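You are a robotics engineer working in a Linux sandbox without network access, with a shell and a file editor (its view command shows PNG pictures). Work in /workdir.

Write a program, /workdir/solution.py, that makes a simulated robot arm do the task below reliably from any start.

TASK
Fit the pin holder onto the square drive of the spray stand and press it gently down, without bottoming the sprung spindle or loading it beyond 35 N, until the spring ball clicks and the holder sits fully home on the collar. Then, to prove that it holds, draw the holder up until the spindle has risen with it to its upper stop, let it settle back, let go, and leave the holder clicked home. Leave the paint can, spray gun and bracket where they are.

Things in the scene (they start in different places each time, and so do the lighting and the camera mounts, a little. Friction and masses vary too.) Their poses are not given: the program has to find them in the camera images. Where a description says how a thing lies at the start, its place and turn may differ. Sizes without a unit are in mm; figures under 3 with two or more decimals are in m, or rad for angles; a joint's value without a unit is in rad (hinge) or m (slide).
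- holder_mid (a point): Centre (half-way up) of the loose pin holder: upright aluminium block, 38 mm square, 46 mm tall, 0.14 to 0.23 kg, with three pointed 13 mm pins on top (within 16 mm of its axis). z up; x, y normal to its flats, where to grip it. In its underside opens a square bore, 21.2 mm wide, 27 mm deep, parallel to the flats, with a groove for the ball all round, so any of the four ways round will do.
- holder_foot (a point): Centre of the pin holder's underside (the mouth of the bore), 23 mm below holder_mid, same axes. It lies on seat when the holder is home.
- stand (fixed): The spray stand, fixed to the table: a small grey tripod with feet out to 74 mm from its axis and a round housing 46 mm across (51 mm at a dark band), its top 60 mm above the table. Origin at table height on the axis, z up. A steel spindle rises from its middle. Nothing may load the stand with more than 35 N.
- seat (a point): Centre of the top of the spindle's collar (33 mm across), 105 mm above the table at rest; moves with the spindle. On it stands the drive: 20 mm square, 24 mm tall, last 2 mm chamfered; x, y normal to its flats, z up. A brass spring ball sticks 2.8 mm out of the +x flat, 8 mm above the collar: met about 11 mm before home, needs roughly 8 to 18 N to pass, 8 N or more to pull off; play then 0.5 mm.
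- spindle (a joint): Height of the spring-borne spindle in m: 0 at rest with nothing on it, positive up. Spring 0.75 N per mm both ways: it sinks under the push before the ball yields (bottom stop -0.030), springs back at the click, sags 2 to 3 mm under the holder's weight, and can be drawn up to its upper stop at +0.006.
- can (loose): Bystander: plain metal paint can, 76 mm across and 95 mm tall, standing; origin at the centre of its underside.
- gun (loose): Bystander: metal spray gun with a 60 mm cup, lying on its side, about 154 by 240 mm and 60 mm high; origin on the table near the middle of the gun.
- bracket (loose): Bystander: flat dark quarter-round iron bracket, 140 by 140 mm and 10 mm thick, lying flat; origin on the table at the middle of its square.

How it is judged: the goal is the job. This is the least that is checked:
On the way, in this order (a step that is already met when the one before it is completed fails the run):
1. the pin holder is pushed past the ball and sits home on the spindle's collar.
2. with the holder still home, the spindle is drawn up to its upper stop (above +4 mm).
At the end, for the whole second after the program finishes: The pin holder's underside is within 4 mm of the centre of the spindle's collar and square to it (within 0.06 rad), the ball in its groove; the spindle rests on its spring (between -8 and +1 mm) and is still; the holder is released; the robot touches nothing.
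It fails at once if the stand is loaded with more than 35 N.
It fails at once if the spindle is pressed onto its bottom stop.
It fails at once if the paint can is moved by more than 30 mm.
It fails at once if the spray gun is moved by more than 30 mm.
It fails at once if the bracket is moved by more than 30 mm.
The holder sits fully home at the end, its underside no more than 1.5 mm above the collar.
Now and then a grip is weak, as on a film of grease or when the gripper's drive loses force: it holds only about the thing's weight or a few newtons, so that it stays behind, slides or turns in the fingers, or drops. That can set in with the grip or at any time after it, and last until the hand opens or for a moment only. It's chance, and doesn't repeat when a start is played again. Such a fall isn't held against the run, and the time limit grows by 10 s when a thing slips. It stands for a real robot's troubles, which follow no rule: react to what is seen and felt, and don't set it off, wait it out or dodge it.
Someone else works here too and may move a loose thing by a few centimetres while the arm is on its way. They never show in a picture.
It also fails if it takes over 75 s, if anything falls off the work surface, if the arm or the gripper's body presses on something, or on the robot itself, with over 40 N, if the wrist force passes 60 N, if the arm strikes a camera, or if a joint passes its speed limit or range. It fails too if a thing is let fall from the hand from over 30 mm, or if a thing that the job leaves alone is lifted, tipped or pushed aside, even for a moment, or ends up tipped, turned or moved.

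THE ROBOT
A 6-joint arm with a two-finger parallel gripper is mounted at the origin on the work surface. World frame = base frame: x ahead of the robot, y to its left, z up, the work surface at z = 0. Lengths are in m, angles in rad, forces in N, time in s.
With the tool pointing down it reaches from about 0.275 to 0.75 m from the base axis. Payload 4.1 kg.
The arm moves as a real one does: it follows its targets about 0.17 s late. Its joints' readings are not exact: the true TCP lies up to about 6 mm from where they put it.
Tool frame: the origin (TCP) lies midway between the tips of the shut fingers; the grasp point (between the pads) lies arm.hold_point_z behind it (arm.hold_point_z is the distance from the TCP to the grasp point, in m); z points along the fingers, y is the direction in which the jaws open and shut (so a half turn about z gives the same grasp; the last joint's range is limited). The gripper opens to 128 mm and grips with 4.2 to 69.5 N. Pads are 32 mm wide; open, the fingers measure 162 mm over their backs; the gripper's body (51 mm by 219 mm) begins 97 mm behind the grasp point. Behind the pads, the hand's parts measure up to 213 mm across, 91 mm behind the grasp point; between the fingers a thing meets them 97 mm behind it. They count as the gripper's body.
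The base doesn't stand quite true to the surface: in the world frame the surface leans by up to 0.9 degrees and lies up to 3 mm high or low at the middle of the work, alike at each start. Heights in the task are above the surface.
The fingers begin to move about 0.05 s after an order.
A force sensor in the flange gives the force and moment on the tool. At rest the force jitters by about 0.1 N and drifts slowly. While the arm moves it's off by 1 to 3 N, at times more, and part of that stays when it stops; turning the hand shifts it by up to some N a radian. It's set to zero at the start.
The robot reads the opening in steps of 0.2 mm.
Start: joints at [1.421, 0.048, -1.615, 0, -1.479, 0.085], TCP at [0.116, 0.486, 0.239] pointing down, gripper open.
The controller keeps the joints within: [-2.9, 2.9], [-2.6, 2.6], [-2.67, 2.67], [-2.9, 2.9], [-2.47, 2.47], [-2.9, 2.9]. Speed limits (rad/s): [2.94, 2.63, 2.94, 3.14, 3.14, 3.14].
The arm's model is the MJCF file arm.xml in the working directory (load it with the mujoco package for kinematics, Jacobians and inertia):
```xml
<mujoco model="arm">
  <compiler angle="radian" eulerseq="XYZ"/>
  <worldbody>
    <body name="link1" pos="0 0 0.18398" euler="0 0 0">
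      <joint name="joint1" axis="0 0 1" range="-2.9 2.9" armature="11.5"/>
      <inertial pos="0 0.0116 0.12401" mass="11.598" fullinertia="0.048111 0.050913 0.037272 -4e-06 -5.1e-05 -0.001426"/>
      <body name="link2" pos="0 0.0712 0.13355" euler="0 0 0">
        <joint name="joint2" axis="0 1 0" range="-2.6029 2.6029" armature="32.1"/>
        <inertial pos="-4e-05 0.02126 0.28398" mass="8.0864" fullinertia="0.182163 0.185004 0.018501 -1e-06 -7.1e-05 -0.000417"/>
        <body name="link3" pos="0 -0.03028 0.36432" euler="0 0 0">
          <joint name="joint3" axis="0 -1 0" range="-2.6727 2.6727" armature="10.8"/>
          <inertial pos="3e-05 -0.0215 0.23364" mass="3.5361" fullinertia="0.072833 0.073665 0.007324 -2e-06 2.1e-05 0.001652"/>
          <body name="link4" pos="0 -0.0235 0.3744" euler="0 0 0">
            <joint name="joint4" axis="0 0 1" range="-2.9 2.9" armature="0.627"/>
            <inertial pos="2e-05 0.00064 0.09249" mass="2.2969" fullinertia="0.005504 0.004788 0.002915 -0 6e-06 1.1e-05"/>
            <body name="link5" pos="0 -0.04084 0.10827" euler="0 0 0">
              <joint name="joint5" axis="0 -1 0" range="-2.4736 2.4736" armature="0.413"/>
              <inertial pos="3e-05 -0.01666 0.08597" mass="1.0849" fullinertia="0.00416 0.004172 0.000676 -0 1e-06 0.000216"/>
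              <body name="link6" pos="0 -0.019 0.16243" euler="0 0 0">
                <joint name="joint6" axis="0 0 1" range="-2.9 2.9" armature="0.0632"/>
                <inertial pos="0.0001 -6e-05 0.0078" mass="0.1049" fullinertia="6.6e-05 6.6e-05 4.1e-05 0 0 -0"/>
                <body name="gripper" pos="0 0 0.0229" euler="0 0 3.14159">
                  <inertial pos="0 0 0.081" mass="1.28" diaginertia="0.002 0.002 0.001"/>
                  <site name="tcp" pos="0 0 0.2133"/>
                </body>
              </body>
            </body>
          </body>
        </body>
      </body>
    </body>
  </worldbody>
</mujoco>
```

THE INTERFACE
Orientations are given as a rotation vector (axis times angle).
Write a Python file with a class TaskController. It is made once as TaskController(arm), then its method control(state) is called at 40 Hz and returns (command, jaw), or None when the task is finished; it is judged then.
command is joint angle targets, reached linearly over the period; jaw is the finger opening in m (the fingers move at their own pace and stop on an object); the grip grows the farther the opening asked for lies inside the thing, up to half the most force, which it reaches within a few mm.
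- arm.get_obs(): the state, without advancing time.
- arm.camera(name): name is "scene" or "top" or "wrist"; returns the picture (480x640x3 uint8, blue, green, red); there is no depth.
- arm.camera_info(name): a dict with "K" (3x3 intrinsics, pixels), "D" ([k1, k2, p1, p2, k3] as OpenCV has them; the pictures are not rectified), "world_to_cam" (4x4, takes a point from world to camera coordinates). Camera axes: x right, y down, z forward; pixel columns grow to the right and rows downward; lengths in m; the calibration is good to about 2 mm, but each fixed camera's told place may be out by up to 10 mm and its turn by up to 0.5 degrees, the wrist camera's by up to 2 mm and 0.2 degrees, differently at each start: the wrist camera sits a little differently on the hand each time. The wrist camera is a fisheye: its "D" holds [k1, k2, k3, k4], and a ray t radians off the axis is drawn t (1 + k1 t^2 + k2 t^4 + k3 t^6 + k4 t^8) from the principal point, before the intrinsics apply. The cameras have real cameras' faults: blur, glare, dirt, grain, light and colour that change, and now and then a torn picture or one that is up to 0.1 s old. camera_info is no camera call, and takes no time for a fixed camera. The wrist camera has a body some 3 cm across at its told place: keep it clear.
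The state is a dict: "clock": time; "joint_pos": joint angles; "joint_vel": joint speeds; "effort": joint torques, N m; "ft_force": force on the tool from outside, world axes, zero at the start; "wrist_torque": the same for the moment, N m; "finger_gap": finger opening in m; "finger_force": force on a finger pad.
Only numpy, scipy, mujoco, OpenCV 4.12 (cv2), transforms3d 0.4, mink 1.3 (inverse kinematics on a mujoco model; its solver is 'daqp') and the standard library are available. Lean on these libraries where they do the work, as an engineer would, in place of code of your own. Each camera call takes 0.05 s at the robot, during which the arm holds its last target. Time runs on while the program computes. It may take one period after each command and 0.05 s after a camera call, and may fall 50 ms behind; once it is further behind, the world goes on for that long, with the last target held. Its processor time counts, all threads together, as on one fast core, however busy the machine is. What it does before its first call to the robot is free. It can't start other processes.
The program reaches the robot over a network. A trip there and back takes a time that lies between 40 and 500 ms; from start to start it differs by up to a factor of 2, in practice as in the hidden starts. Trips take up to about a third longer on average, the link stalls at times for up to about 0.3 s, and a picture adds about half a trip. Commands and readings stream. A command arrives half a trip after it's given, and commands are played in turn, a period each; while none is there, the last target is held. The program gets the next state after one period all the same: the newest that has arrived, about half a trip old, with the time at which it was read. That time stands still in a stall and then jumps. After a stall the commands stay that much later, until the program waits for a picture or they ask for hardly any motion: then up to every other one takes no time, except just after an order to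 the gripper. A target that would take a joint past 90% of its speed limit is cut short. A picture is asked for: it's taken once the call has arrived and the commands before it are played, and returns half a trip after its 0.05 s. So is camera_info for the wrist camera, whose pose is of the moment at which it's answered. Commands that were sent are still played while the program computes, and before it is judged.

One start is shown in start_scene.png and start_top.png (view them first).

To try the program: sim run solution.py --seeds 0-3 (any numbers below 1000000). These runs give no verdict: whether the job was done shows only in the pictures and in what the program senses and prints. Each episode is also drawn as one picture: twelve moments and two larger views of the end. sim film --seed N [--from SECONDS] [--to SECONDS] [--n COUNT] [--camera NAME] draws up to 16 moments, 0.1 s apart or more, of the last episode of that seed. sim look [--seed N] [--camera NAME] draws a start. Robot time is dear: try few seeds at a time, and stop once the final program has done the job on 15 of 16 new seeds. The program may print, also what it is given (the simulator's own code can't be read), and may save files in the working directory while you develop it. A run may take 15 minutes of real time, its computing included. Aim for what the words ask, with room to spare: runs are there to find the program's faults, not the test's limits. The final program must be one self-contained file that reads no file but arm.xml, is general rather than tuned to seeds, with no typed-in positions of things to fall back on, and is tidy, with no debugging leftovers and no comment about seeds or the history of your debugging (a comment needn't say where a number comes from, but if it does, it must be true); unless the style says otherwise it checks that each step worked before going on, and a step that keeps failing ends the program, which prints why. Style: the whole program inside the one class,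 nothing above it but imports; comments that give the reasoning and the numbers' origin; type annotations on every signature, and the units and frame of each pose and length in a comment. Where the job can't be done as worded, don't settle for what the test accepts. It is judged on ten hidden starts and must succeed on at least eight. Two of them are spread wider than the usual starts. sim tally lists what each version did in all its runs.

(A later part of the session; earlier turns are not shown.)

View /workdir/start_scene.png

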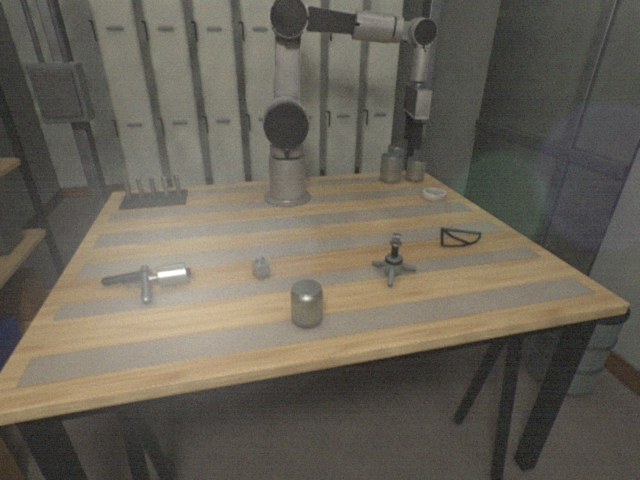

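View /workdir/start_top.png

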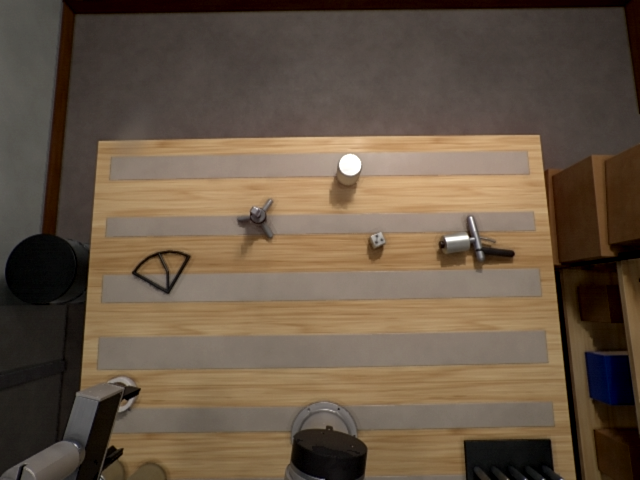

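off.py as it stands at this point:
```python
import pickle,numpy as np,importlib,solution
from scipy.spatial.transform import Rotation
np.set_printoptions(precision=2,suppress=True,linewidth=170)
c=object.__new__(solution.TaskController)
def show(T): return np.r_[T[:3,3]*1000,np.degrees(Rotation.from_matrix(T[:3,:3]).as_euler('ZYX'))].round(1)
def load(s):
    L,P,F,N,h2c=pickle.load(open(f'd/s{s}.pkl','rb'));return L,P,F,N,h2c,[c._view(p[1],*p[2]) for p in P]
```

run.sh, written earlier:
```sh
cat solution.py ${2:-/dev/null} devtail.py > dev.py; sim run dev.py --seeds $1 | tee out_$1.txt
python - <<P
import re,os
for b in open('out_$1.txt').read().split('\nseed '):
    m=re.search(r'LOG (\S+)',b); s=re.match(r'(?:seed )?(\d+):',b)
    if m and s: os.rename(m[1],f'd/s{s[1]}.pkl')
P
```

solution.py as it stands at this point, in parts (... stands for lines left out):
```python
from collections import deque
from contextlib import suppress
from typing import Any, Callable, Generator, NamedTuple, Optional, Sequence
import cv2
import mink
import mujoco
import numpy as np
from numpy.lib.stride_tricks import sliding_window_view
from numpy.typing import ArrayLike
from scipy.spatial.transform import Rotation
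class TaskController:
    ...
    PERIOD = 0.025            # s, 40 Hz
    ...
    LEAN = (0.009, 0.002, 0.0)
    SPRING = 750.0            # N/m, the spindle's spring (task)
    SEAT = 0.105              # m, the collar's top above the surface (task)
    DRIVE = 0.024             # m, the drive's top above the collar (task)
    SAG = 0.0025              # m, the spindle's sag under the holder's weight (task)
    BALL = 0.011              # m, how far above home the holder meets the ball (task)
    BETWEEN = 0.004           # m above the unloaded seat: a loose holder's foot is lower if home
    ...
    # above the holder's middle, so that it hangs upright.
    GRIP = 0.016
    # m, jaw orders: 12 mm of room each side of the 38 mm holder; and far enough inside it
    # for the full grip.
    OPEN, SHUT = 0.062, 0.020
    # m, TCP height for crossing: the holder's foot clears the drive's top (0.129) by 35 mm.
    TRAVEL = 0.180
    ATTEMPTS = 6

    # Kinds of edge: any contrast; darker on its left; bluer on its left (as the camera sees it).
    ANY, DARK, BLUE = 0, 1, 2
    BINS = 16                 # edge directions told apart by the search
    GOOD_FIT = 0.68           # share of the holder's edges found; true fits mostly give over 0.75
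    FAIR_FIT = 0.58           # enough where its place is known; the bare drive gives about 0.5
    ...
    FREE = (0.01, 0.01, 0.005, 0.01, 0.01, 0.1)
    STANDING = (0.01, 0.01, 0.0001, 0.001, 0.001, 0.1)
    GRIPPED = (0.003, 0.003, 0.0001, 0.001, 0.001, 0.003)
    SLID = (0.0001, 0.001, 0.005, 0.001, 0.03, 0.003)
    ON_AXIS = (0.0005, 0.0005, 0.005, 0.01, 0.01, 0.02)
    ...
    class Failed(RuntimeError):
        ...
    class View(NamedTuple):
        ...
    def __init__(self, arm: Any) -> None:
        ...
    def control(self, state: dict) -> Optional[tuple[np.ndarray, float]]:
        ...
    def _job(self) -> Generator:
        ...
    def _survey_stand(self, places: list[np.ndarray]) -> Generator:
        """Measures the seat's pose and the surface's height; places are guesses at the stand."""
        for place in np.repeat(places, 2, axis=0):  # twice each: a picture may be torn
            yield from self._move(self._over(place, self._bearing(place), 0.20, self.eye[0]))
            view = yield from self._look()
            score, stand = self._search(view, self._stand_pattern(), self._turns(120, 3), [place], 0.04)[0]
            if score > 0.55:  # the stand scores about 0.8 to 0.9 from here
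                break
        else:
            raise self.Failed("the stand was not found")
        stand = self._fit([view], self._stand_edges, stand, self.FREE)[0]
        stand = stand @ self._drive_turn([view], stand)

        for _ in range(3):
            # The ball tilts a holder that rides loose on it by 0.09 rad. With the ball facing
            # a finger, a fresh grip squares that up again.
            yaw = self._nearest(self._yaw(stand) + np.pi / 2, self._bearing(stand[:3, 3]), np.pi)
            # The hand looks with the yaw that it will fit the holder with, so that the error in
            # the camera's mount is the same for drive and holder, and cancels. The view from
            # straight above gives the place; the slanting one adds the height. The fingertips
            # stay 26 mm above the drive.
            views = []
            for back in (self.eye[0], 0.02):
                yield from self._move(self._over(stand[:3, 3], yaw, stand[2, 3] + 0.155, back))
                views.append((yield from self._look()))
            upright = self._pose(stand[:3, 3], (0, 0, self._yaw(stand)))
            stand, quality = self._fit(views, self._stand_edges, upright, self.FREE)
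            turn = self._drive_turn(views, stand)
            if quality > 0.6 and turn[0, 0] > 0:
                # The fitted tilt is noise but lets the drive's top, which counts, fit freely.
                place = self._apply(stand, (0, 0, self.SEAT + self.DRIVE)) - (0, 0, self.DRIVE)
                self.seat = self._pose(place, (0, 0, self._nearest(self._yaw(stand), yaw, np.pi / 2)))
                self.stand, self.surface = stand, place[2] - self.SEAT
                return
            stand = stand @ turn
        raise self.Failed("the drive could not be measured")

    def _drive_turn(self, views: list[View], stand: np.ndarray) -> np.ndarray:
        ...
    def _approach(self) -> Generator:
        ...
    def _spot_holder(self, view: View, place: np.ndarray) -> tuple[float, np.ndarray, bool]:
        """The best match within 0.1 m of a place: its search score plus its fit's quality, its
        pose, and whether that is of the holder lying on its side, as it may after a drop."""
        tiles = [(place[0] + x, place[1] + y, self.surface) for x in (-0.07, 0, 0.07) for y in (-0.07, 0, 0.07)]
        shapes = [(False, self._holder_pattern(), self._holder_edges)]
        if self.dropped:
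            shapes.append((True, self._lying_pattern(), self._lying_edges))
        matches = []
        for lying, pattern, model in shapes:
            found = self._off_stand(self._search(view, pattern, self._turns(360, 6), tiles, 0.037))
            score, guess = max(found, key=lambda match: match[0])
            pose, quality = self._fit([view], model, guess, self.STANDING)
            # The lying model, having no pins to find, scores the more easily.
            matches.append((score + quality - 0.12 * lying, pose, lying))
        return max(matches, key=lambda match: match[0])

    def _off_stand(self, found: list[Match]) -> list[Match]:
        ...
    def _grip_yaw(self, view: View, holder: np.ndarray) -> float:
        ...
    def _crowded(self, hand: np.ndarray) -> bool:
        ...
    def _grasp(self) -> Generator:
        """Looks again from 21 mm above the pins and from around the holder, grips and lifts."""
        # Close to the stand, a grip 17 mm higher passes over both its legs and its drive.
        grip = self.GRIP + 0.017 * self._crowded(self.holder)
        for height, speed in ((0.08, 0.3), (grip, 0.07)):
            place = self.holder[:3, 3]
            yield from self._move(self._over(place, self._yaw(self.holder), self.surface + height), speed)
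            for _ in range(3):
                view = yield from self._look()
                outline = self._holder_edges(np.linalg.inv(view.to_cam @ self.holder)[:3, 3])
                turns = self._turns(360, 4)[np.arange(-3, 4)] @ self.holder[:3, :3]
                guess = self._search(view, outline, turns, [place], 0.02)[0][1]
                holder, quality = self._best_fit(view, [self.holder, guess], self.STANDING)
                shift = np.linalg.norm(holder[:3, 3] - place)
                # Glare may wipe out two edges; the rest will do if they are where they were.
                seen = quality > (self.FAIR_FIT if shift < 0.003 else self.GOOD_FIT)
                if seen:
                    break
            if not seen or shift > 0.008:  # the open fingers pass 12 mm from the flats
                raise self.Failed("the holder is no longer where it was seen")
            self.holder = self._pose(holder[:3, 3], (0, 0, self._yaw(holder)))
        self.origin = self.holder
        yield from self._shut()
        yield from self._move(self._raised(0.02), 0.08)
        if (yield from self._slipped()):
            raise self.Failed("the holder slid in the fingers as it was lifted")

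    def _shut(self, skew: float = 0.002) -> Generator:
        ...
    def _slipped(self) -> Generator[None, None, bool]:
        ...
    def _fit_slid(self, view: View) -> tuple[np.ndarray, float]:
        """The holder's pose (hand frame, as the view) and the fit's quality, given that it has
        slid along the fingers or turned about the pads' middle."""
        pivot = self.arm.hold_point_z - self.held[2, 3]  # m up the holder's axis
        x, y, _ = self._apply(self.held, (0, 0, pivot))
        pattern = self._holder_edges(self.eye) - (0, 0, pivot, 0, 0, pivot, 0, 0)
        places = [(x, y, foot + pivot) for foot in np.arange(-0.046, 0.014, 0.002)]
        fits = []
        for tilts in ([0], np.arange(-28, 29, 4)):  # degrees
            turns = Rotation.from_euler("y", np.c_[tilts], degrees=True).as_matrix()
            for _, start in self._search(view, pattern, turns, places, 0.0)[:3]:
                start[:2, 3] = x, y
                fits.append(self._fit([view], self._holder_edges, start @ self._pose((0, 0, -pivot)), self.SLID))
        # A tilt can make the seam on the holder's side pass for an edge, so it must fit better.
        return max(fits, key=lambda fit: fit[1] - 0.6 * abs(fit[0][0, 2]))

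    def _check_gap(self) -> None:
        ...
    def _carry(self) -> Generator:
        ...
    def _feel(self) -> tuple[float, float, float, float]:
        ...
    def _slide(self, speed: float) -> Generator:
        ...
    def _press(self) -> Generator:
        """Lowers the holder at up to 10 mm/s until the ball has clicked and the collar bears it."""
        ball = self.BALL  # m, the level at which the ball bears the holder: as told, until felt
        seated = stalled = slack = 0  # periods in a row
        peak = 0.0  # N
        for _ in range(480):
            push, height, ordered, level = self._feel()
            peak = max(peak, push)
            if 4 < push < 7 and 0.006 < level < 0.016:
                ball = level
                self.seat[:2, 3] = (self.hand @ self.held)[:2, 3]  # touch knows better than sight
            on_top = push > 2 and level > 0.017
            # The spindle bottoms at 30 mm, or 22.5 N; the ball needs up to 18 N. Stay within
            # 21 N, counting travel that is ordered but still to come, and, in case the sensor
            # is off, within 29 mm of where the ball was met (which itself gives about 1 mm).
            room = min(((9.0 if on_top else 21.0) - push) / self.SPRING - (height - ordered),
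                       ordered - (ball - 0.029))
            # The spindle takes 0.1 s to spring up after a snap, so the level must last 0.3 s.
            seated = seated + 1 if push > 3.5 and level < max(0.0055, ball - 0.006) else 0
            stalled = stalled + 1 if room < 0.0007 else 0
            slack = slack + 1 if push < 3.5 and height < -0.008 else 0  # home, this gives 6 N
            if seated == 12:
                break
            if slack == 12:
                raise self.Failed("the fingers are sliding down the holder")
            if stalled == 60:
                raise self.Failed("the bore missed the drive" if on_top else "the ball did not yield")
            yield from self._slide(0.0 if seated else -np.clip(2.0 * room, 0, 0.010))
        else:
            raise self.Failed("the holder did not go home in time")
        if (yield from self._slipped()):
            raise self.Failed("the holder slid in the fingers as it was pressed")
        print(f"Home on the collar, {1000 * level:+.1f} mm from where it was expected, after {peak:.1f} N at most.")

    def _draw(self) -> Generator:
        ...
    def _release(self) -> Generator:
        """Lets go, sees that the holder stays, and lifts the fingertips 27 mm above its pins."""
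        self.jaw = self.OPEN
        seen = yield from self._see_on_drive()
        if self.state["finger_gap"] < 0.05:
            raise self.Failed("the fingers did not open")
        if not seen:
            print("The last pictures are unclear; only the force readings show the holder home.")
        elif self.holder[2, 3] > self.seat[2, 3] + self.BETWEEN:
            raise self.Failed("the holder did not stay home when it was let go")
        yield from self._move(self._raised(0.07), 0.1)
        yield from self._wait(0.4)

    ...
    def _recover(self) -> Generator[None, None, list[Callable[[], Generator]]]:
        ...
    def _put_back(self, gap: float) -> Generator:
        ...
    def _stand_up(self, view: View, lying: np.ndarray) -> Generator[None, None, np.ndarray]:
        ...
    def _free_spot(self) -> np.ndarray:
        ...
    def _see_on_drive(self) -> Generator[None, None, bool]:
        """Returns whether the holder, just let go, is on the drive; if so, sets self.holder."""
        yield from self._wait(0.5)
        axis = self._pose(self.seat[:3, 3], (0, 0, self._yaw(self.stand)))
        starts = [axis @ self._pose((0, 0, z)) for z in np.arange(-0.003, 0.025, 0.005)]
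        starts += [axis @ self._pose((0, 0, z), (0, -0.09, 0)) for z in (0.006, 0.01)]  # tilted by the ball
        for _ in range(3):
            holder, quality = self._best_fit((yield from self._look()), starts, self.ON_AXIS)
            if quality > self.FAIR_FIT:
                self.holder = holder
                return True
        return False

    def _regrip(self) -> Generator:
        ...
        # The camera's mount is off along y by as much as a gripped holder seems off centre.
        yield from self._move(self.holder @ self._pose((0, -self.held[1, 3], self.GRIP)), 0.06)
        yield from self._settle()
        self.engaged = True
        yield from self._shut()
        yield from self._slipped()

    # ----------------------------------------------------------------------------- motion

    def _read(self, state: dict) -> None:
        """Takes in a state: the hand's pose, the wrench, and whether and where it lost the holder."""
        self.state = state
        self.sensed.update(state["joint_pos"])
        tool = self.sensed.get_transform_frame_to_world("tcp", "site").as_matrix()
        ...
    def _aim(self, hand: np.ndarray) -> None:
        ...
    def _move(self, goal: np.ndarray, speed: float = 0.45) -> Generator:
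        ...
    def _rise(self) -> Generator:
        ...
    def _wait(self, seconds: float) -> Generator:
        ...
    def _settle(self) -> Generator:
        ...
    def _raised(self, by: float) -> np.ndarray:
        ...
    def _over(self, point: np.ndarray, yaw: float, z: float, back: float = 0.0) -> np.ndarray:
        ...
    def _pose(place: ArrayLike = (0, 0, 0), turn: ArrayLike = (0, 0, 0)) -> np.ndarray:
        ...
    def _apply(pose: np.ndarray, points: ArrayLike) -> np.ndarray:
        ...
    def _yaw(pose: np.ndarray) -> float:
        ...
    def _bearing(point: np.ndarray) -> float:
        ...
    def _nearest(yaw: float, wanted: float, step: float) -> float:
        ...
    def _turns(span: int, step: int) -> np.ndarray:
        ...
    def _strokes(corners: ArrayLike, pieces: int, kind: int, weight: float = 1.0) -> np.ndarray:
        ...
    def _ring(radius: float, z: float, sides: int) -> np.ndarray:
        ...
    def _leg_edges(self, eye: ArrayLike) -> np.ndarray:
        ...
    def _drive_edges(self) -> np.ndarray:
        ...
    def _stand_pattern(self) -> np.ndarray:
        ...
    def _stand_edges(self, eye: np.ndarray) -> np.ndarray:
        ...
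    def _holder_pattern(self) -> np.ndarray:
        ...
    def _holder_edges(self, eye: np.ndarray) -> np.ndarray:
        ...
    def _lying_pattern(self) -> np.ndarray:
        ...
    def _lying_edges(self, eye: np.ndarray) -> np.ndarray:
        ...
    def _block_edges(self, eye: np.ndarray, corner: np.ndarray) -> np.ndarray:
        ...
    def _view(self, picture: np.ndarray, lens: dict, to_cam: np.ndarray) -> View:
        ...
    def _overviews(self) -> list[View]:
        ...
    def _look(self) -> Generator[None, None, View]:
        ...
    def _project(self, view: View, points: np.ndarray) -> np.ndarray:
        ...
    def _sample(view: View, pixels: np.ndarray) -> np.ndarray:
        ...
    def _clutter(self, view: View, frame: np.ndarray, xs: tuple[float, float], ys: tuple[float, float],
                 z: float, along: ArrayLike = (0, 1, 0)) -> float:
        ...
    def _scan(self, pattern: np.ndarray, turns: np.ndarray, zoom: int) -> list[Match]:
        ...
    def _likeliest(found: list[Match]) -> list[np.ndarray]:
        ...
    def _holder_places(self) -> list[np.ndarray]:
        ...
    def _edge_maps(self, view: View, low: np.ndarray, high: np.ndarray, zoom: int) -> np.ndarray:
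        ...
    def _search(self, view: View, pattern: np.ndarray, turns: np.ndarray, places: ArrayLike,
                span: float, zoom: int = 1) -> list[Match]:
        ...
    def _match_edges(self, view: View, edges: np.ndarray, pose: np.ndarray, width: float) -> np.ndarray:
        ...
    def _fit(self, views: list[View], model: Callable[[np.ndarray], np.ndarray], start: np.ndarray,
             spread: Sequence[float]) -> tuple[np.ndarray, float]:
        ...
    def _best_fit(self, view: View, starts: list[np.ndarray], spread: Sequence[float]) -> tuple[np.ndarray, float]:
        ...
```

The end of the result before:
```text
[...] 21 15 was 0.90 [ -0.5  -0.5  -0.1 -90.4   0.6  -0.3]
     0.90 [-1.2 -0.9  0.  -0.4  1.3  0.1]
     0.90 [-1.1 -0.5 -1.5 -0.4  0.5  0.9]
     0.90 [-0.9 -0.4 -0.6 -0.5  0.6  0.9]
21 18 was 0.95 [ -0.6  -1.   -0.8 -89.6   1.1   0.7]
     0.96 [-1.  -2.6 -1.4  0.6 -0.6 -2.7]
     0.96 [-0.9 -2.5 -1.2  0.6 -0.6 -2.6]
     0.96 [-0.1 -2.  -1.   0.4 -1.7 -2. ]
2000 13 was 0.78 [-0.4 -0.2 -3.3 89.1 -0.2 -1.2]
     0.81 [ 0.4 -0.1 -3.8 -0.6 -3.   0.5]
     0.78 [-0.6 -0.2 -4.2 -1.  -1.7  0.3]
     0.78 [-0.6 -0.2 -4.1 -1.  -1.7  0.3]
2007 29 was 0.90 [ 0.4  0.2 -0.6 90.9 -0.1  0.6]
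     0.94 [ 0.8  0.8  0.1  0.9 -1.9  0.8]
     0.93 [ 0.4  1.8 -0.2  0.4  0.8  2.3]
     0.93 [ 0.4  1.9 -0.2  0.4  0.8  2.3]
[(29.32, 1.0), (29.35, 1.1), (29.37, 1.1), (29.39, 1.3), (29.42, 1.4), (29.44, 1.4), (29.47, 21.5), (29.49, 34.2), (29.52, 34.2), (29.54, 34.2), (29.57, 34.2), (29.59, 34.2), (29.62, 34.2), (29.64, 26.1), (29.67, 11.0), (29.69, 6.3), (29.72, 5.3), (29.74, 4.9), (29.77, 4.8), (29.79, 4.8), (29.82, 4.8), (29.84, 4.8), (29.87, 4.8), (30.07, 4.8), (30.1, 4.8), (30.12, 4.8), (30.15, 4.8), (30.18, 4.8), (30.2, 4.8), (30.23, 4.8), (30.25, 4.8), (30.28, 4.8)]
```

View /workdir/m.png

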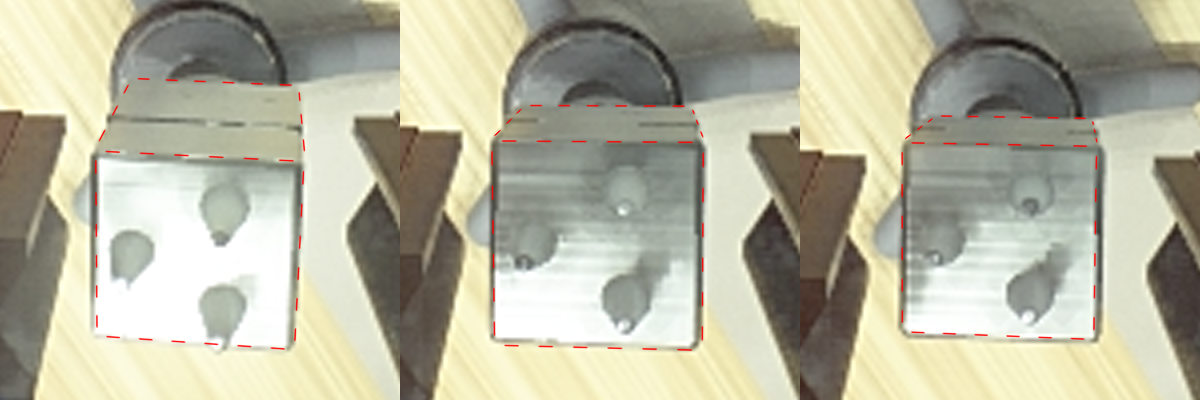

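```bash
cd /workdir && cp solution.py v20.py && python - <<'E'
s=open('solution.py').read()
def rep(a,b,n=1):
    global s
    assert s.count(a)==n,(a,s.count(a));s=s.replace(a,b)
rep("ATTEMPTS = 6","ATTEMPTS = 8")
rep('''        places = [(x, y, foot + pivot) for foot in np.arange(-0.046, 0.014, 0.002)]
''','''        # From out of the fingertips to as far in as a press can drive it before it is stopped.
        places = [(x, y, foot + pivot) for foot in np.arange(-0.046, 0.007, 0.002)]
''')
rep('''            if slack == 12:
''','''            if self.state["finger_force"] < 15 and height < self.BALL:  # low enough to be let go
                raise self.Failed("the grip has lost its force")
            if slack == 12:
''')
rep('''        elif self.holder[2, 3] > self.seat[2, 3] + self.BETWEEN:
''','''        elif not self._looks_home():
''')
a=s.index("        axis = self._pose(self.seat[:3, 3], (0, 0, self._yaw(self.stand)))");b=s.index("    # ----------------------------------------------------------------------------- motion")
s=s[:a]+'''        starts = [self.seat @ self._pose((0, 0, z)) for z in np.arange(-0.003, 0.025, 0.005)]
        # Riding on the ball, it leans 0.09 rad away from it, and up to 0.19 rad across that,
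        # about a point 6 mm up the bore (as seen in wrist camera pictures).
        away = self.seat[:3, :3].T @ self.stand[:3, 1] * -0.09
        starts += [self.seat @ self._pose((0, 0, z + 0.006), away + (0, pitch, 0)) @ self._pose((0, 0, -0.006))
                   for z in (0.006, 0.01) for pitch in (0, -0.1, 0.1, -0.18, 0.18)]
        for _ in range(3):
            holder, quality = self._best_fit((yield from self._look()), starts, self.ON_AXIS)
            if quality > self.FAIR_FIT:
                self.holder = holder
                return True
        return False

    def _looks_home(self) -> bool:
        """Whether self.holder is both low enough and upright enough to be on the collar."""
        return bool(self.holder[2, 3] < self.seat[2, 3] + self.BETWEEN and np.hypot(*self.holder[:2, 2]) < 0.06)

    def _regrip(self) -> Generator:
        """Takes a fresh grip on the holder where it sits on the drive, and sets it upright."""
        # It rests on the collar or on the ball, whose heights are known better than seen.
        height = self.holder[2, 3] - self.seat[2, 3]
        if height < self.BALL + 0.003:
            height = (0.0 if self._looks_home() else self.BALL) - self.SAG
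        # The closing fingers undo a lean towards either of them, but not one across, so the hand
        # leans with the holder. Under 0.05 rad, the lean is within the fit's noise.
        pitch = np.arcsin(self.seat[:3, 0] @ self.holder[:3, 2])
        lean = self._pose((0, 0, 0.006), (0, pitch * (abs(pitch) > 0.05), 0)) @ self._pose((0, 0, -0.006))
        upright = self.seat @ self._pose((0, 0, height))
        self.holder = upright @ lean
        # The camera's mount is off along y by as much as a gripped holder seems off centre.
        grip = self._pose((0, -self.held[1, 3], self.GRIP))
        yield from self._move(self.holder @ grip, 0.06)
        yield from self._settle()
        self.engaged = True
        yield from self._shut()
        yield from self._move(upright @ grip, 0.004)
        yield from self._slipped()

'''+s[b:]
open('solution.py','w').write(s)
E
cat > t15.py <<'E'
from off import *
import glob
C=solution.TaskController
for fn in sorted(glob.glob('d/s*.pkl')):
    s=fn[3:-4]
    try: L,P,F,N,h2c,W=load(s)
    except Exception: continue
    st=[f for f in F if len(f)>5 and f[5]=='_stand_edges']
    if not st: continue
    c.stand=st[-1][3]
    for f in F:
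        if f[5]!='_holder_edges' or abs(f[3][2,3]-.11)>.02 or s=='1001': continue
        i=f[0];c.seat=min(L,key=lambda l:abs(l['clock']-P[i][0]))['seat']
        A=[c.seat@c._pose((0,0,z)) for z in np.arange(-.003,.025,.005)]
        away=c.seat[:3,:3].T@c.stand[:3,1]*-.09
        B=[c.seat@c._pose((0,0,z+.006),away+(0,p,0))@c._pose((0,0,-.006)) for z in(.006,.01) for p in(0,-.1,.1,-.18,.18)]
        a,b=c._best_fit(W[i],A,C.ON_AXIS),c._best_fit(W[i],B,C.ON_AXIS);I=np.linalg.inv(c.seat)
        print(s,i,'up %.2f'%a[1],show(I@a[0]),'lean %.2f'%b[1],show(I@b[0]))
    ff=[l['finger_force'] for l in L if l.get('stage') in('_press','_draw')]
    if ff: print('    min ff',round(min(ff),1))
E
python t15.py
```

```text
1004 10 up 0.75 [-0.3  0.1 -2.9  0.4  0.1  0.3] lean 0.72 [ 0.  -1.7 -1.7 -0.2 -0.2 -3.5]
    min ff 34.4
12 14 up 0.91 [ 0.9  0.4 -0.5 -0.2 -0.4 -0.3] lean 0.88 [ 0.2  0.  -2.2 -0.5 -0.4  0.1]
    min ff 34.4
14 10 up 0.88 [ 0.8  0.3 -1.7 -0.6 -0.2 -0.3] lean 0.86 [ 0.4  1.8 -2.6 -0.7 -1.3  3.6]
    min ff 34.6
15 11 up 0.83 [ 0.1  1.3  5.4 -0.5  0.2 -1.1] lean 0.90 [ 0.9 -0.8  8.6 -1.   1.  -5.1]
15 14 up 0.86 [ 0.9 -0.8 -1.  -0.4  0.4  0.7] lean 0.66 [ 0.5 -2.6 -2.2  1.4 -0.8 -3.2]
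    min ff 1.7
16 11 up 0.70 [ 0.6 -0.  10.   0.5  0.4  0.1] lean 0.73 [ 0.6  0.1  5.1  0.7  4.9 -0. ]
16 15 up 0.69 [ 0.7 -0.2 10.4  0.1  0.8  0. ] lean 0.70 [ 1.8 -0.2  7.8  0.1 -4.4 -0.1]
16 18 up 0.73 [ 0.6  0.   4.4  0.4 -0.1 -0.1] lean 0.75 [ 0.4 -0.   4.7  0.5  0.4 -0.1]
16 21 up 0.71 [ 1.1  0.4 -3.3 -0.1 -0.  -0.4] lean 0.64 [-0.5  0.3  3.5  0.   4.7 -0.2]
    min ff 0.0
17 10 up 0.43 [-0.1  0.4  2.3  0.4 -0.3 -0.1] lean 0.42 [-0.4  0.4  8.8  0.2  4.7 -0.2]
17 11 up 0.42 [-0.   0.4  1.2  1.2 -0.3 -0.1] lean 0.44 [-0.5  0.4  8.6 -0.   4.7 -0.2]
17 12 up 0.43 [ 0.1  0.4 -1.9  0.9  0.4 -0.2] lean 0.43 [-0.5  0.4  8.2  0.   4.6 -0.2]
17 20 up 0.90 [ 0.5 -0.1 -0.2  0.2 -0.8  0.1] lean 0.90 [ 0.5 -0.1  0.1  0.2 -0.5  0.1]
    min ff 34.7
18 12 up 0.39 [ 0.   0.1 11.3 -0.1 -0.1  0.2] lean 0.39 [-0.5  0.5 10.6  0.6  5.  -0.3]
18 13 up 0.39 [-0.   0.1 19.2  0.8  0.4  0.2] lean 0.41 [-0.5  0.5 10.6  0.7  5.1 -0.3]
18 14 up 0.40 [ 0.1  0.1 11.6 -0.2 -0.2  0.1] lean 0.37 [-0.6  0.3 10.   0.4  5.   0. ]
18 21 up 0.79 [ 0.4  0.4 -2.4 -0.2 -0.5 -0.3] lean 0.84 [ 0.4  0.5 -1.8 -0.1  0.1 -0.3]
    min ff 34.7
19 10 up 0.68 [ -0.1   1.3 -10.8   0.9   0.1  -1. ] lean 0.89 [-0.1  0.1  6.5  0.2 -0.4 -5.7]
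19 14 up 0.90 [-0.4 -0.1 -1.4 -0.1 -1.   0.1] lean 0.85 [-0.4 -2.3 -1.   0.5 -0.9 -3.1]
19 17 up 0.91 [-0.5 -0.5 -1.8 -0.2 -1.1  0.3] lean 0.78 [-0.2 -2.6 -0.6  0.2 -0.9 -2.8]
    min ff 0.0
20 10 up 0.42 [-0.2  0.7 -2.2  1.1  0.3 -0.3] lean 0.46 [ 0.6  1.   0.1  0.7 -4.9 -0.7]
20 11 up 0.41 [-0.2  0.7 -2.5  0.9  0.3 -0.4] lean 0.50 [ 0.7  0.7  0.4  0.4 -4.9 -0.4]
20 12 up 0.41 [-0.6  0.7  7.6  1.4 -0.6 -0.2] lean 0.48 [ 0.6  0.8  0.2  0.6 -4.9 -0.4]
20 22 up 0.88 [ 0.3  0.1 -2.5 -1.  -0.7 -0.1] lean 0.85 [ 0.3  0.1 -1.9 -1.2 -0.4 -0.2]
    min ff 34.3
2000 13 up 0.78 [-0.4 -0.2 -3.3 -0.9 -1.2  0.2] lean 0.69 [ 0.3  2.1 -1.  -0.4 -0.4  3.7]
    min ff 34.7
2007 29 up 0.90 [ 0.4  0.2 -0.6  0.9  0.6  0.1] lean 0.91 [ 0.2  2.3  0.   0.5 -1.2  3. ]
    min ff 34.3
21 11 up 0.89 [-0.2  1.4  7.   0.   0.5 -1.7] lean 0.93 [ 0.1 -0.8  7.8  0.4  0.4 -4.9]
21 15 up 0.90 [-0.5 -0.5 -0.1 -0.4  0.3  0.6] lean 0.90 [-0.4 -2.   0.3  0.4  0.3 -3.4]
21 18 up 0.95 [-0.6 -1.  -0.8  0.3 -0.7  1.1] lean 0.71 [-0.4 -0.5  0.2  1.5 -0.4 -5.2]
    min ff 0.0
23 10 up 0.47 [-0.1  1.  -8.   0.7  0.2 -0.8] lean 0.46 [-1.4 -0.5  4.   0.  10.4 -5.3]
23 11 up 0.41 [ 0.1  0.8 -4.5  0.5  0.2 -0.6] lean 0.48 [-1.4 -0.5  5.9  0.4 10.5 -5.3]
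23 12 up 0.44 [-0.1  1.1 -6.1  0.8  0.1 -0.8] lean 0.49 [-1.4 -0.5  3.6  0.1 10.2 -5.3]
23 21 up 0.94 [ 1.3  0.2  1.8  0.   0.8 -0.1] lean 0.85 [ 0.6 -1.9 -0.4  0.3 -0.5 -3.6]
    min ff 34.7
3001 11 up 0.90 [ 0.3 -0.1 -0.1  0.6 -0.8  0.1] lean 0.84 [ 0.1  1.9 -0.9 -0.9 -0.9  3.3]
    min ff 34.7
3010 12 up 0.82 [ 0.   1.8  5.6 -1.2  0.2 -2.1] lean 0.90 [ 0.1 -0.5  6.  -0.9  0.3 -5.3]
3010 15 up 0.66 [ 0.4  0.7 -0.1  1.5  0.4 -0.6] lean 0.94 [-0.6 -1.   8.1  0.3 10.5 -4.5]
3010 19 up 0.72 [ 0.3  1.1 -2.2 -0.2  0.4 -1.1] lean 0.95 [-1.  -0.9  5.5 -0.7 10.7 -5.2]
    min ff 4.8
7 10 up 0.96 [ 1.3 -0.   1.1 -0.   0.2 -0.1] lean 0.93 [ 1.   0.1  0.6 -0.2  0.3 -0.2]
    min ff 34.7
9 10 up 0.96 [ 0.4 -0.2 -1.3 -0.1 -0.2 -0. ] lean 0.96 [ 0.4 -0.2 -1.  -0.1 -0.  -0. ]
    min ff 34.6
```

```bash
cd /workdir && python - <<'E'
s=open('solution.py').read()
def rep(a,b,n=1):
    global s
    assert s.count(a)==n,(a,s.count(a));s=s.replace(a,b)
rep('''        """Whether self.holder is both low enough and upright enough to be on the collar."""
        return bool(self.holder[2, 3] < self.seat[2, 3] + self.BETWEEN and np.hypot(*self.holder[:2, 2]) < 0.06)
''','''        """Whether self.holder is low enough to be on the collar, and does not lean as only a
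        loose one can. Its lean towards a finger shows too poorly to count."""
        on_seat = np.linalg.inv(self.seat) @ self.holder
        return bool(on_seat[2, 3] < self.BETWEEN and abs(on_seat[0, 2]) < 0.12)
''')
open('solution.py','w').write(s)
E
cat > fE.py <<'E'

_B=TaskController
class TaskController(_B):
    # first press: leave the holder pitched on the ball
    def _press(s):
        if not hasattr(s,'did'):
            s.did=1
            while s._feel()[1]>.0095: yield from s._slide(-.008)
            sign=1 if s.seat[1,3]<0 else -1
            piv=s.seat@s._pose((0,0,.015));T=s.target
            yield from s._move(piv@s._pose(turn=(0,.18*sign,0))@np.linalg.inv(piv)@T,.003);yield from s._wait(.4)
            s.jaw=s.OPEN;yield from s._wait(.5);yield from s._move(T,.01)
            raise s.Failed('INJECTED lean')
        yield from super()._press()
E
bash run.sh 3010,3003 fE.py | grep -v "STANDING\|FREE"; python ana.py f 3010 3003
```

```text
seed 3010: ran (40.47 s, 0.47 s of it while the program computed)
  peaks (forces smoothed over 0.04 s; joint_speed as a share of its limit): {'wrist_N': 10.22, 'joint_speed': 0.64}; upsets: ['holder was moved 18 mm at 1.9 s']
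  printed:
    7.4 seat [623.5, -144.2, 104.8, 59.1, 0.0, 0.0] -0.0002
    15.8   fit GRIPPED 0.74 [-0.1, 1.8, -16.0, -0.0, -0.0, -0.0] 
    18.1   fit GRIPPED 0.95 [0.4, 2.1, -16.0, -0.0, -0.0, -0.0] 
    Attempt 1 failed: INJECTED lean.
    24.6 _recover
    25.9   fit ON_AXIS 0.84 [623.9, -145.6, 110.3, 57.8, 10.1, -5.0] 
    25.9 _regrip
    29.1   fit GRIPPED 0.86 [1.1, 3.0, -15.9, -0.0, 0.0, -0.0] 
    31.6   fit GRIPPED 0.91 [1.0, 3.1, -15.9, -0.0, 0.0, -0.0] 
    Home on the collar, +3.2 mm from where it was expected, after 11.8 N at most.
    31.6 PRESS peak 11.89 side 3.98 home 0.0031 seat shift [1.12 1.08]
    At the upper stop, 6.5 mm up, it holds 7.1 N.
    37.1 DRAW peak -7.23 side 3.00 top 0.0098 level 0.0034
    37.9   fit ON_AXIS 0.91 [624.1, -143.3, 105.6, 59.3, 0.4, 0.6] 
    39.1 END [-0.1, -1.1, 0.8, 0.2, 0.4, 0.6]
    Done: the holder is clicked home and let go.
    LOG d/r_2117.pkl
seed 3003: ran (42.43 s, 0.43 s of it while the program computed)
  peaks (forces smoothed over 0.04 s; joint_speed as a share of its limit): {'wrist_N': 10.88, 'joint_speed': 0.65}
  printed:
    6.9 seat [507.3, 278.8, 104.4, 105.5, 0.0, 0.0] -0.0006
    16.8   fit GRIPPED 0.74 [0.5, 1.2, -16.0, -0.0, -0.0, 0.0] 
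    20.4   fit GRIPPED 0.79 [1.2, 1.0, -16.0, 0.0, -0.0, 0.0] 
    Attempt 1 failed: INJECTED lean.
    26.9 _recover
    28.2   fit ON_AXIS 0.96 [508.0, 280.6, 114.7, 105.9, -9.6, -4.7] 
    28.2 _regrip
    31.5   fit GRIPPED 0.83 [0.8, 0.9, -15.8, 0.0, -0.0, 0.0] 
    34.0   fit GRIPPED 0.87 [0.8, 0.9, -15.8, 0.1, -0.0, 0.0] 
    Home on the collar, +4.4 mm from where it was expected, after 12.2 N at most.
    34.0 PRESS peak 12.44 side 5.98 home 0.0042 seat shift [ 0.59 -0.1 ]
    At the upper stop, 5.8 mm up, it holds 7.3 N.
    38.9 DRAW peak -7.48 side 3.28 top 0.0102 level 0.0040
    39.9   fit ON_AXIS 0.94 [509.5, 279.7, 103.1, 106.0, -0.6, -3.1] 
    41.0 END [-0.3, -2.3, -1.3, 0.5, -0.6, -3.1]
    Done: the holder is clicked home and let go.
    LOG d/r_28924.pkl
seed 3003 drawn, picture: /workdir/pics/film_65_3003.png
seed 3010 drawn, picture: /workdir/pics/film_65_3010.png
2 run
```

```bash
cd /workdir && python - <<'E'
s=open('solution.py').read()
def rep(a,b,n=1):
    global s
    assert s.count(a)==n,(a,s.count(a));s=s.replace(a,b)
rep('''        # It rests on the collar or on the ball, whose heights are known better than seen.
''','''        # It rests on the collar or on the ball, whose heights are known better than seen.
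        # Leaning on the ball, it rides about 2 mm lower than where it meets it upright.
''')
rep("(0.0 if self._looks_home() else self.BALL) - self.SAG","(0.0 if self._looks_home() else self.BALL - 0.002) - self.SAG")
open('solution.py','w').write(s)
E
awk 'length>120' solution.py; python -m pyflakes solution.py 2>&1 | head; grep -n -i "seed\|debug\|todo" solution.py; md5sum solution.py; sim run solution.py --seeds 4000-4003
```

```text
083cc85c91a2bbdd848b596dc015c522  solution.py
seed 4000: ran (38.8 s, 0.53 s of it while the program computed)
  peaks (forces smoothed over 0.04 s; joint_speed as a share of its limit): {'wrist_N': 10.07, 'joint_speed': 0.59}; upsets: ['holder was moved 28 mm at 10.3 s']
  printed:
    Attempt 1 failed: the holder is no longer where it was seen.
    Home on the collar, +0.3 mm from where it was expected, after 12.0 N at most.
    At the upper stop, 7.6 mm up, it holds 6.4 N.
    Done: the holder is clicked home and let go.
seed 4001: ran (35.03 s, 0.44 s of it while the program computed)
  peaks (forces smoothed over 0.04 s; joint_speed as a share of its limit): {'wrist_N': 10.39, 'joint_speed': 0.69}
  printed:
    Home on the collar, +1.6 mm from where it was expected, after 12.2 N at most.
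    At the upper stop, 7.1 mm up, it holds 6.6 N.
    Done: the holder is clicked home and let go.
seed 4002: ran (35.93 s, 0.49 s of it while the program computed)
  peaks (forces smoothed over 0.04 s; joint_speed as a share of its limit): {'wrist_N': 9.24, 'joint_speed': 0.64}; upsets: ['holder was moved 17 mm at 2.0 s']
  printed:
    Home on the collar, +1.2 mm from where it was expected, after 11.2 N at most.
    At the upper stop, 7.2 mm up, it holds 6.6 N.
    Done: the holder is clicked home and let go.
seed 4003: ran (35.33 s, 0.43 s of it while the program computed)
  peaks (forces smoothed over 0.04 s; joint_speed as a share of its limit): {'wrist_N': 8.79, 'joint_speed': 0.65}
  printed:
    Home on the collar, +0.3 mm from where it was expected, after 10.1 N at most.
    At the upper stop, 7.2 mm up, it holds 7.2 N.
    Done: the holder is clicked home and let go.
seed 4000 drawn, picture: /workdir/pics/film_69_4000.png
seed 4001 drawn, picture: /workdir/pics/film_69_4001.png
seed 4002 drawn, picture: /workdir/pics/film_69_4002.png
seed 4003 drawn, picture: /workdir/pics/film_69_4003.png
4 run
```

```bash
cd /workdir && sim run solution.py --seeds 4004-4007
```

```text
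seed 4004: ran (36.49 s, 0.44 s of it while the program computed)
  peaks (forces smoothed over 0.04 s; joint_speed as a share of its limit): {'wrist_N': 11.59, 'joint_speed': 0.61}; upsets: ['holder was moved 32 mm at 7.9 s']
  printed:
    Home on the collar, -0.5 mm from where it was expected, after 12.5 N at most.
    At the upper stop, 7.9 mm up, it holds 7.5 N.
    Done: the holder is clicked home and let go.
seed 4005: ran (35.21 s, 0.44 s of it while the program computed)
  peaks (forces smoothed over 0.04 s; joint_speed as a share of its limit): {'wrist_N': 9.24, 'joint_speed': 0.65}
  printed:
    Home on the collar, +0.6 mm from where it was expected, after 12.3 N at most.
    At the upper stop, 7.1 mm up, it holds 6.0 N.
    Done: the holder is clicked home and let go.
seed 4006: ran (37.52 s, 0.57 s of it while the program computed)
  peaks (forces smoothed over 0.04 s; joint_speed as a share of its limit): {'wrist_N': 9.65, 'joint_speed': 0.63}
  printed:
    Home on the collar, +1.4 mm from where it was expected, after 12.6 N at most.
    At the upper stop, 6.9 mm up, it holds 6.9 N.
    Done: the holder is clicked home and let go.
seed 4007: ran (36.46 s, 0.47 s of it while the program computed)
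  peaks (forces smoothed over 0.04 s; joint_speed as a share of its limit): {'wrist_N': 12.93, 'joint_speed': 0.69}; upsets: ['holder was moved 26 mm at 1.4 s']
  printed:
    Home on the collar, +1.5 mm from where it was expected, after 14.3 N at most.
    At the upper stop, 7.0 mm up, it holds 6.7 N.
    Done: the holder is clicked home and let go.
seed 4004 drawn, picture: /workdir/pics/film_73_4004.png
seed 4005 drawn, picture: /workdir/pics/film_73_4005.png
seed 4006 drawn, picture: /workdir/pics/film_73_4006.png
seed 4007 drawn, picture: /workdir/pics/film_73_4007.png
4 run
```

```bash
cd /workdir && sim run solution.py --seeds 4008-4011
```

```text
seed 4008: ran (34.87 s, 0.42 s of it while the program computed)
  peaks (forces smoothed over 0.04 s; joint_speed as a share of its limit): {'wrist_N': 9.23, 'joint_speed': 0.64}; upsets: ['holder was moved 23 mm at 8.4 s']
  printed:
    Home on the collar, +0.3 mm from where it was expected, after 11.1 N at most.
    At the upper stop, 7.4 mm up, it holds 6.7 N.
    Done: the holder is clicked home and let go.
seed 4009: ran (34.66 s, 0.42 s of it while the program computed)
  peaks (forces smoothed over 0.04 s; joint_speed as a share of its limit): {'wrist_N': 9.04, 'joint_speed': 0.68}
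  printed:
    Home on the collar, +0.3 mm from where it was expected, after 10.9 N at most.
    At the upper stop, 8.0 mm up, it holds 6.8 N.
    Done: the holder is clicked home and let go.
seed 4010: ran (32.83 s, 0.46 s of it while the program computed)
  peaks (forces smoothed over 0.04 s; joint_speed as a share of its limit): {'wrist_N': 10.25, 'joint_speed': 0.62}; upsets: ['holder was moved 19 mm at 1.7 s']
  printed:
    Home on the collar, +1.2 mm from where it was expected, after 12.7 N at most.
    At the upper stop, 7.4 mm up, it holds 7.6 N.
    Done: the holder is clicked home and let go.
seed 4011: ran (34.53 s, 0.38 s of it while the program computed)
  peaks (forces smoothed over 0.04 s; joint_speed as a share of its limit): {'wrist_N': 10.25, 'joint_speed': 0.64}; upsets: ['holder was moved 21 mm at 7.5 s']
  printed:
    Home on the collar, -0.2 mm from where it was expected, after 11.9 N at most.
    At the upper stop, 7.8 mm up, it holds 6.4 N.
    Done: the holder is clicked home and let go.
seed 4008 drawn, picture: /workdir/pics/film_77_4008.png
seed 4009 drawn, picture: /workdir/pics/film_77_4009.png
seed 4010 drawn, picture: /workdir/pics/film_77_4010.png
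seed 4011 drawn, picture: /workdir/pics/film_77_4011.png
4 run
```

```bash
cd /workdir && sim run solution.py --seeds 4012-4015; sim tally | tail -12; md5sum solution.py
python - <<'E'
import cv2,glob,numpy as np
o=[]
for s in range(4000,4016):
    im=cv2.imread(sorted(glob.glob(f'pics/film_*_{s}.png'))[-1]);t=cv2.resize(im[675+150:675+300,230:380],None,fx=2,fy=2,interpolation=cv2.INTER_CUBIC);cv2.putText(t,str(s),(3,18),0,.6,(0,0,255),2);o.append(t)
cv2.imwrite('m.png',np.vstack([np.hstack(o[i:i+4]) for i in range(0,16,4)]))
E
```

View /workdir/m.png

```text
seed 4012: ran (41.22 s, 0.39 s of it while the program computed)
  peaks (forces smoothed over 0.04 s; joint_speed as a share of its limit): {'wrist_N': 10.13, 'joint_speed': 0.63}
  printed:
    Attempt 1 failed: the holder slid in the fingers as it was lifted.
    Home on the collar, +0.8 mm from where it was expected, after 11.5 N at most.
    At the upper stop, 7.3 mm up, it holds 7.1 N.
    Done: the holder is clicked home and let go.
seed 4013: ran (34.6 s, 0.4 s of it while the program computed)
  peaks (forces smoothed over 0.04 s; joint_speed as a share of its limit): {'wrist_N': 9.04, 'joint_speed': 0.62}
  printed:
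    Home on the collar, +0.7 mm from where it was expected, after 10.8 N at most.
    At the upper stop, 7.7 mm up, it holds 7.3 N.
    Done: the holder is clicked home and let go.
seed 4014: ran (33.29 s, 0.39 s of it while the program computed)
  peaks (forces smoothed over 0.04 s; joint_speed as a share of its limit): {'wrist_N': 9.12, 'joint_speed': 0.64}; upsets: ['holder was moved 34 mm at 7.8 s']
  printed:
    Home on the collar, +1.2 mm from where it was expected, after 11.0 N at most.
    At the upper stop, 7.5 mm up, it holds 6.7 N.
    Done: the holder is clicked home and let go.
seed 4015: ran (39.43 s, 0.57 s of it while the program computed)
  peaks (forces smoothed over 0.04 s; joint_speed as a share of its limit): {'wrist_N': 8.73, 'joint_speed': 0.64}
  printed:
    Attempt 1 failed: the holder slid in the fingers as it was pressed.
    Home on the collar, -2.5 mm from where it was expected, after 6.1 N at most.
    At the upper stop, 7.5 mm up, it holds 6.7 N.
    Done: the holder is clicked home and let go.
seed 4012 drawn, picture: /workdir/pics/film_81_4012.png
seed 4013 drawn, picture: /workdir/pics/film_81_4013.png
seed 4014 drawn, picture: /workdir/pics/film_81_4014.png
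seed 4015 drawn, picture: /workdir/pics/film_81_4015.png
4 run
version 12, dev.py: 1 runs, on seeds 19; peak wrist force 17 N, highest fall 0 mm, largest shift of a thing to be left alone 0 mm
version 13, dev.py: 2 runs, on seeds 20,22; peak wrist force 61 N, highest fall 138 mm, largest shift of a thing to be left alone 0 mm
version 14, dev.py: 2 runs, on seeds 19,21; peak wrist force 12 N, highest fall 0 mm, largest shift of a thing to be left alone 0 mm
version 15, dev.py: 1 runs, on seeds 23; peak wrist force 9 N, highest fall 129 mm, largest shift of a thing to be left alone 0 mm
version 16, solution.py: 8 runs, on seeds 1000-1007; peak wrist force 12 N, highest fall 0 mm, largest shift of a thing to be left alone 0 mm
version 17, dev.py: 2 runs, on seeds 1001,1004; peak wrist force 10 N, highest fall 0 mm, largest shift of a thing to be left alone 0 mm
version 18, solution.py: 9 runs, on seeds 1001,2000-2007; peak wrist force 11 N, highest fall 0 mm, largest shift of a thing to be left alone 0 mm
version 19, dev.py: 2 runs, on seeds 2000,2007; peak wrist force 10 N, highest fall 1 mm, largest shift of a thing to be left alone 0 mm
version 20, solution.py: 13 runs, on seeds 2007,3000-3011; peak wrist force 11 N, highest fall 2 mm, largest shift of a thing to be left alone 0 mm
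version 21, dev.py: 2 runs, on seeds 3001,3010; peak wrist force 31 N, highest fall 3 mm, largest shift of a thing to be left alone 0 mm
version 22, dev.py: 2 runs, on seeds 3003,3010; peak wrist force 11 N, highest fall 0 mm, largest shift of a thing to be left alone 0 mm
version 23, solution.py as it stands: 16 runs, on seeds 4000-4015; peak wrist force 13 N, highest fall 0 mm, largest shift of a thing to be left alone 0 mm
083cc85c91a2bbdd848b596dc015c522  solution.py
```

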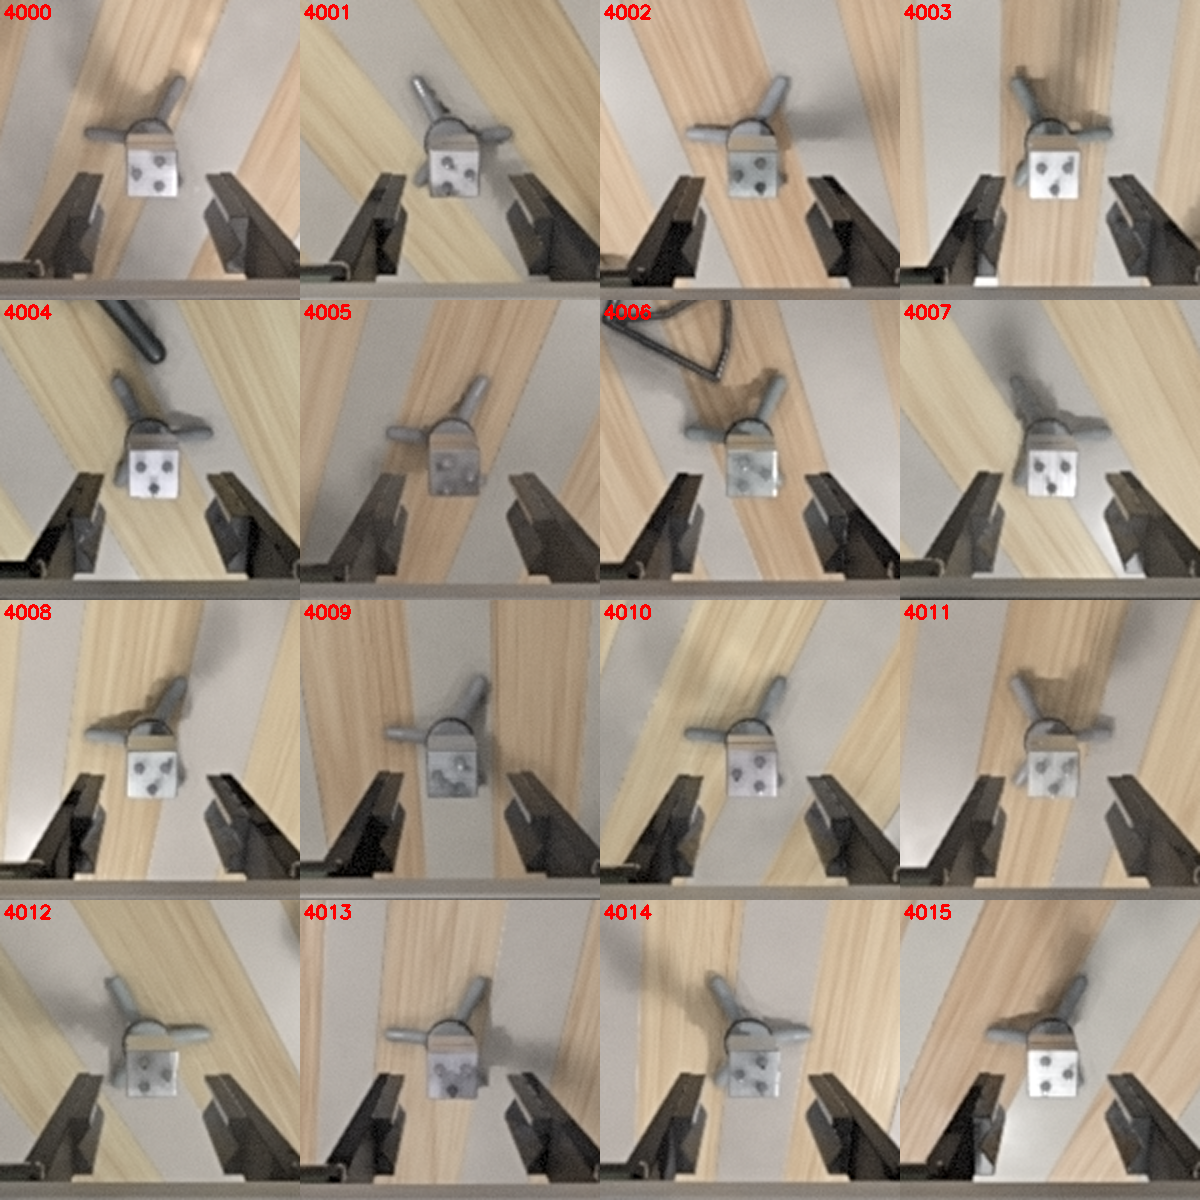

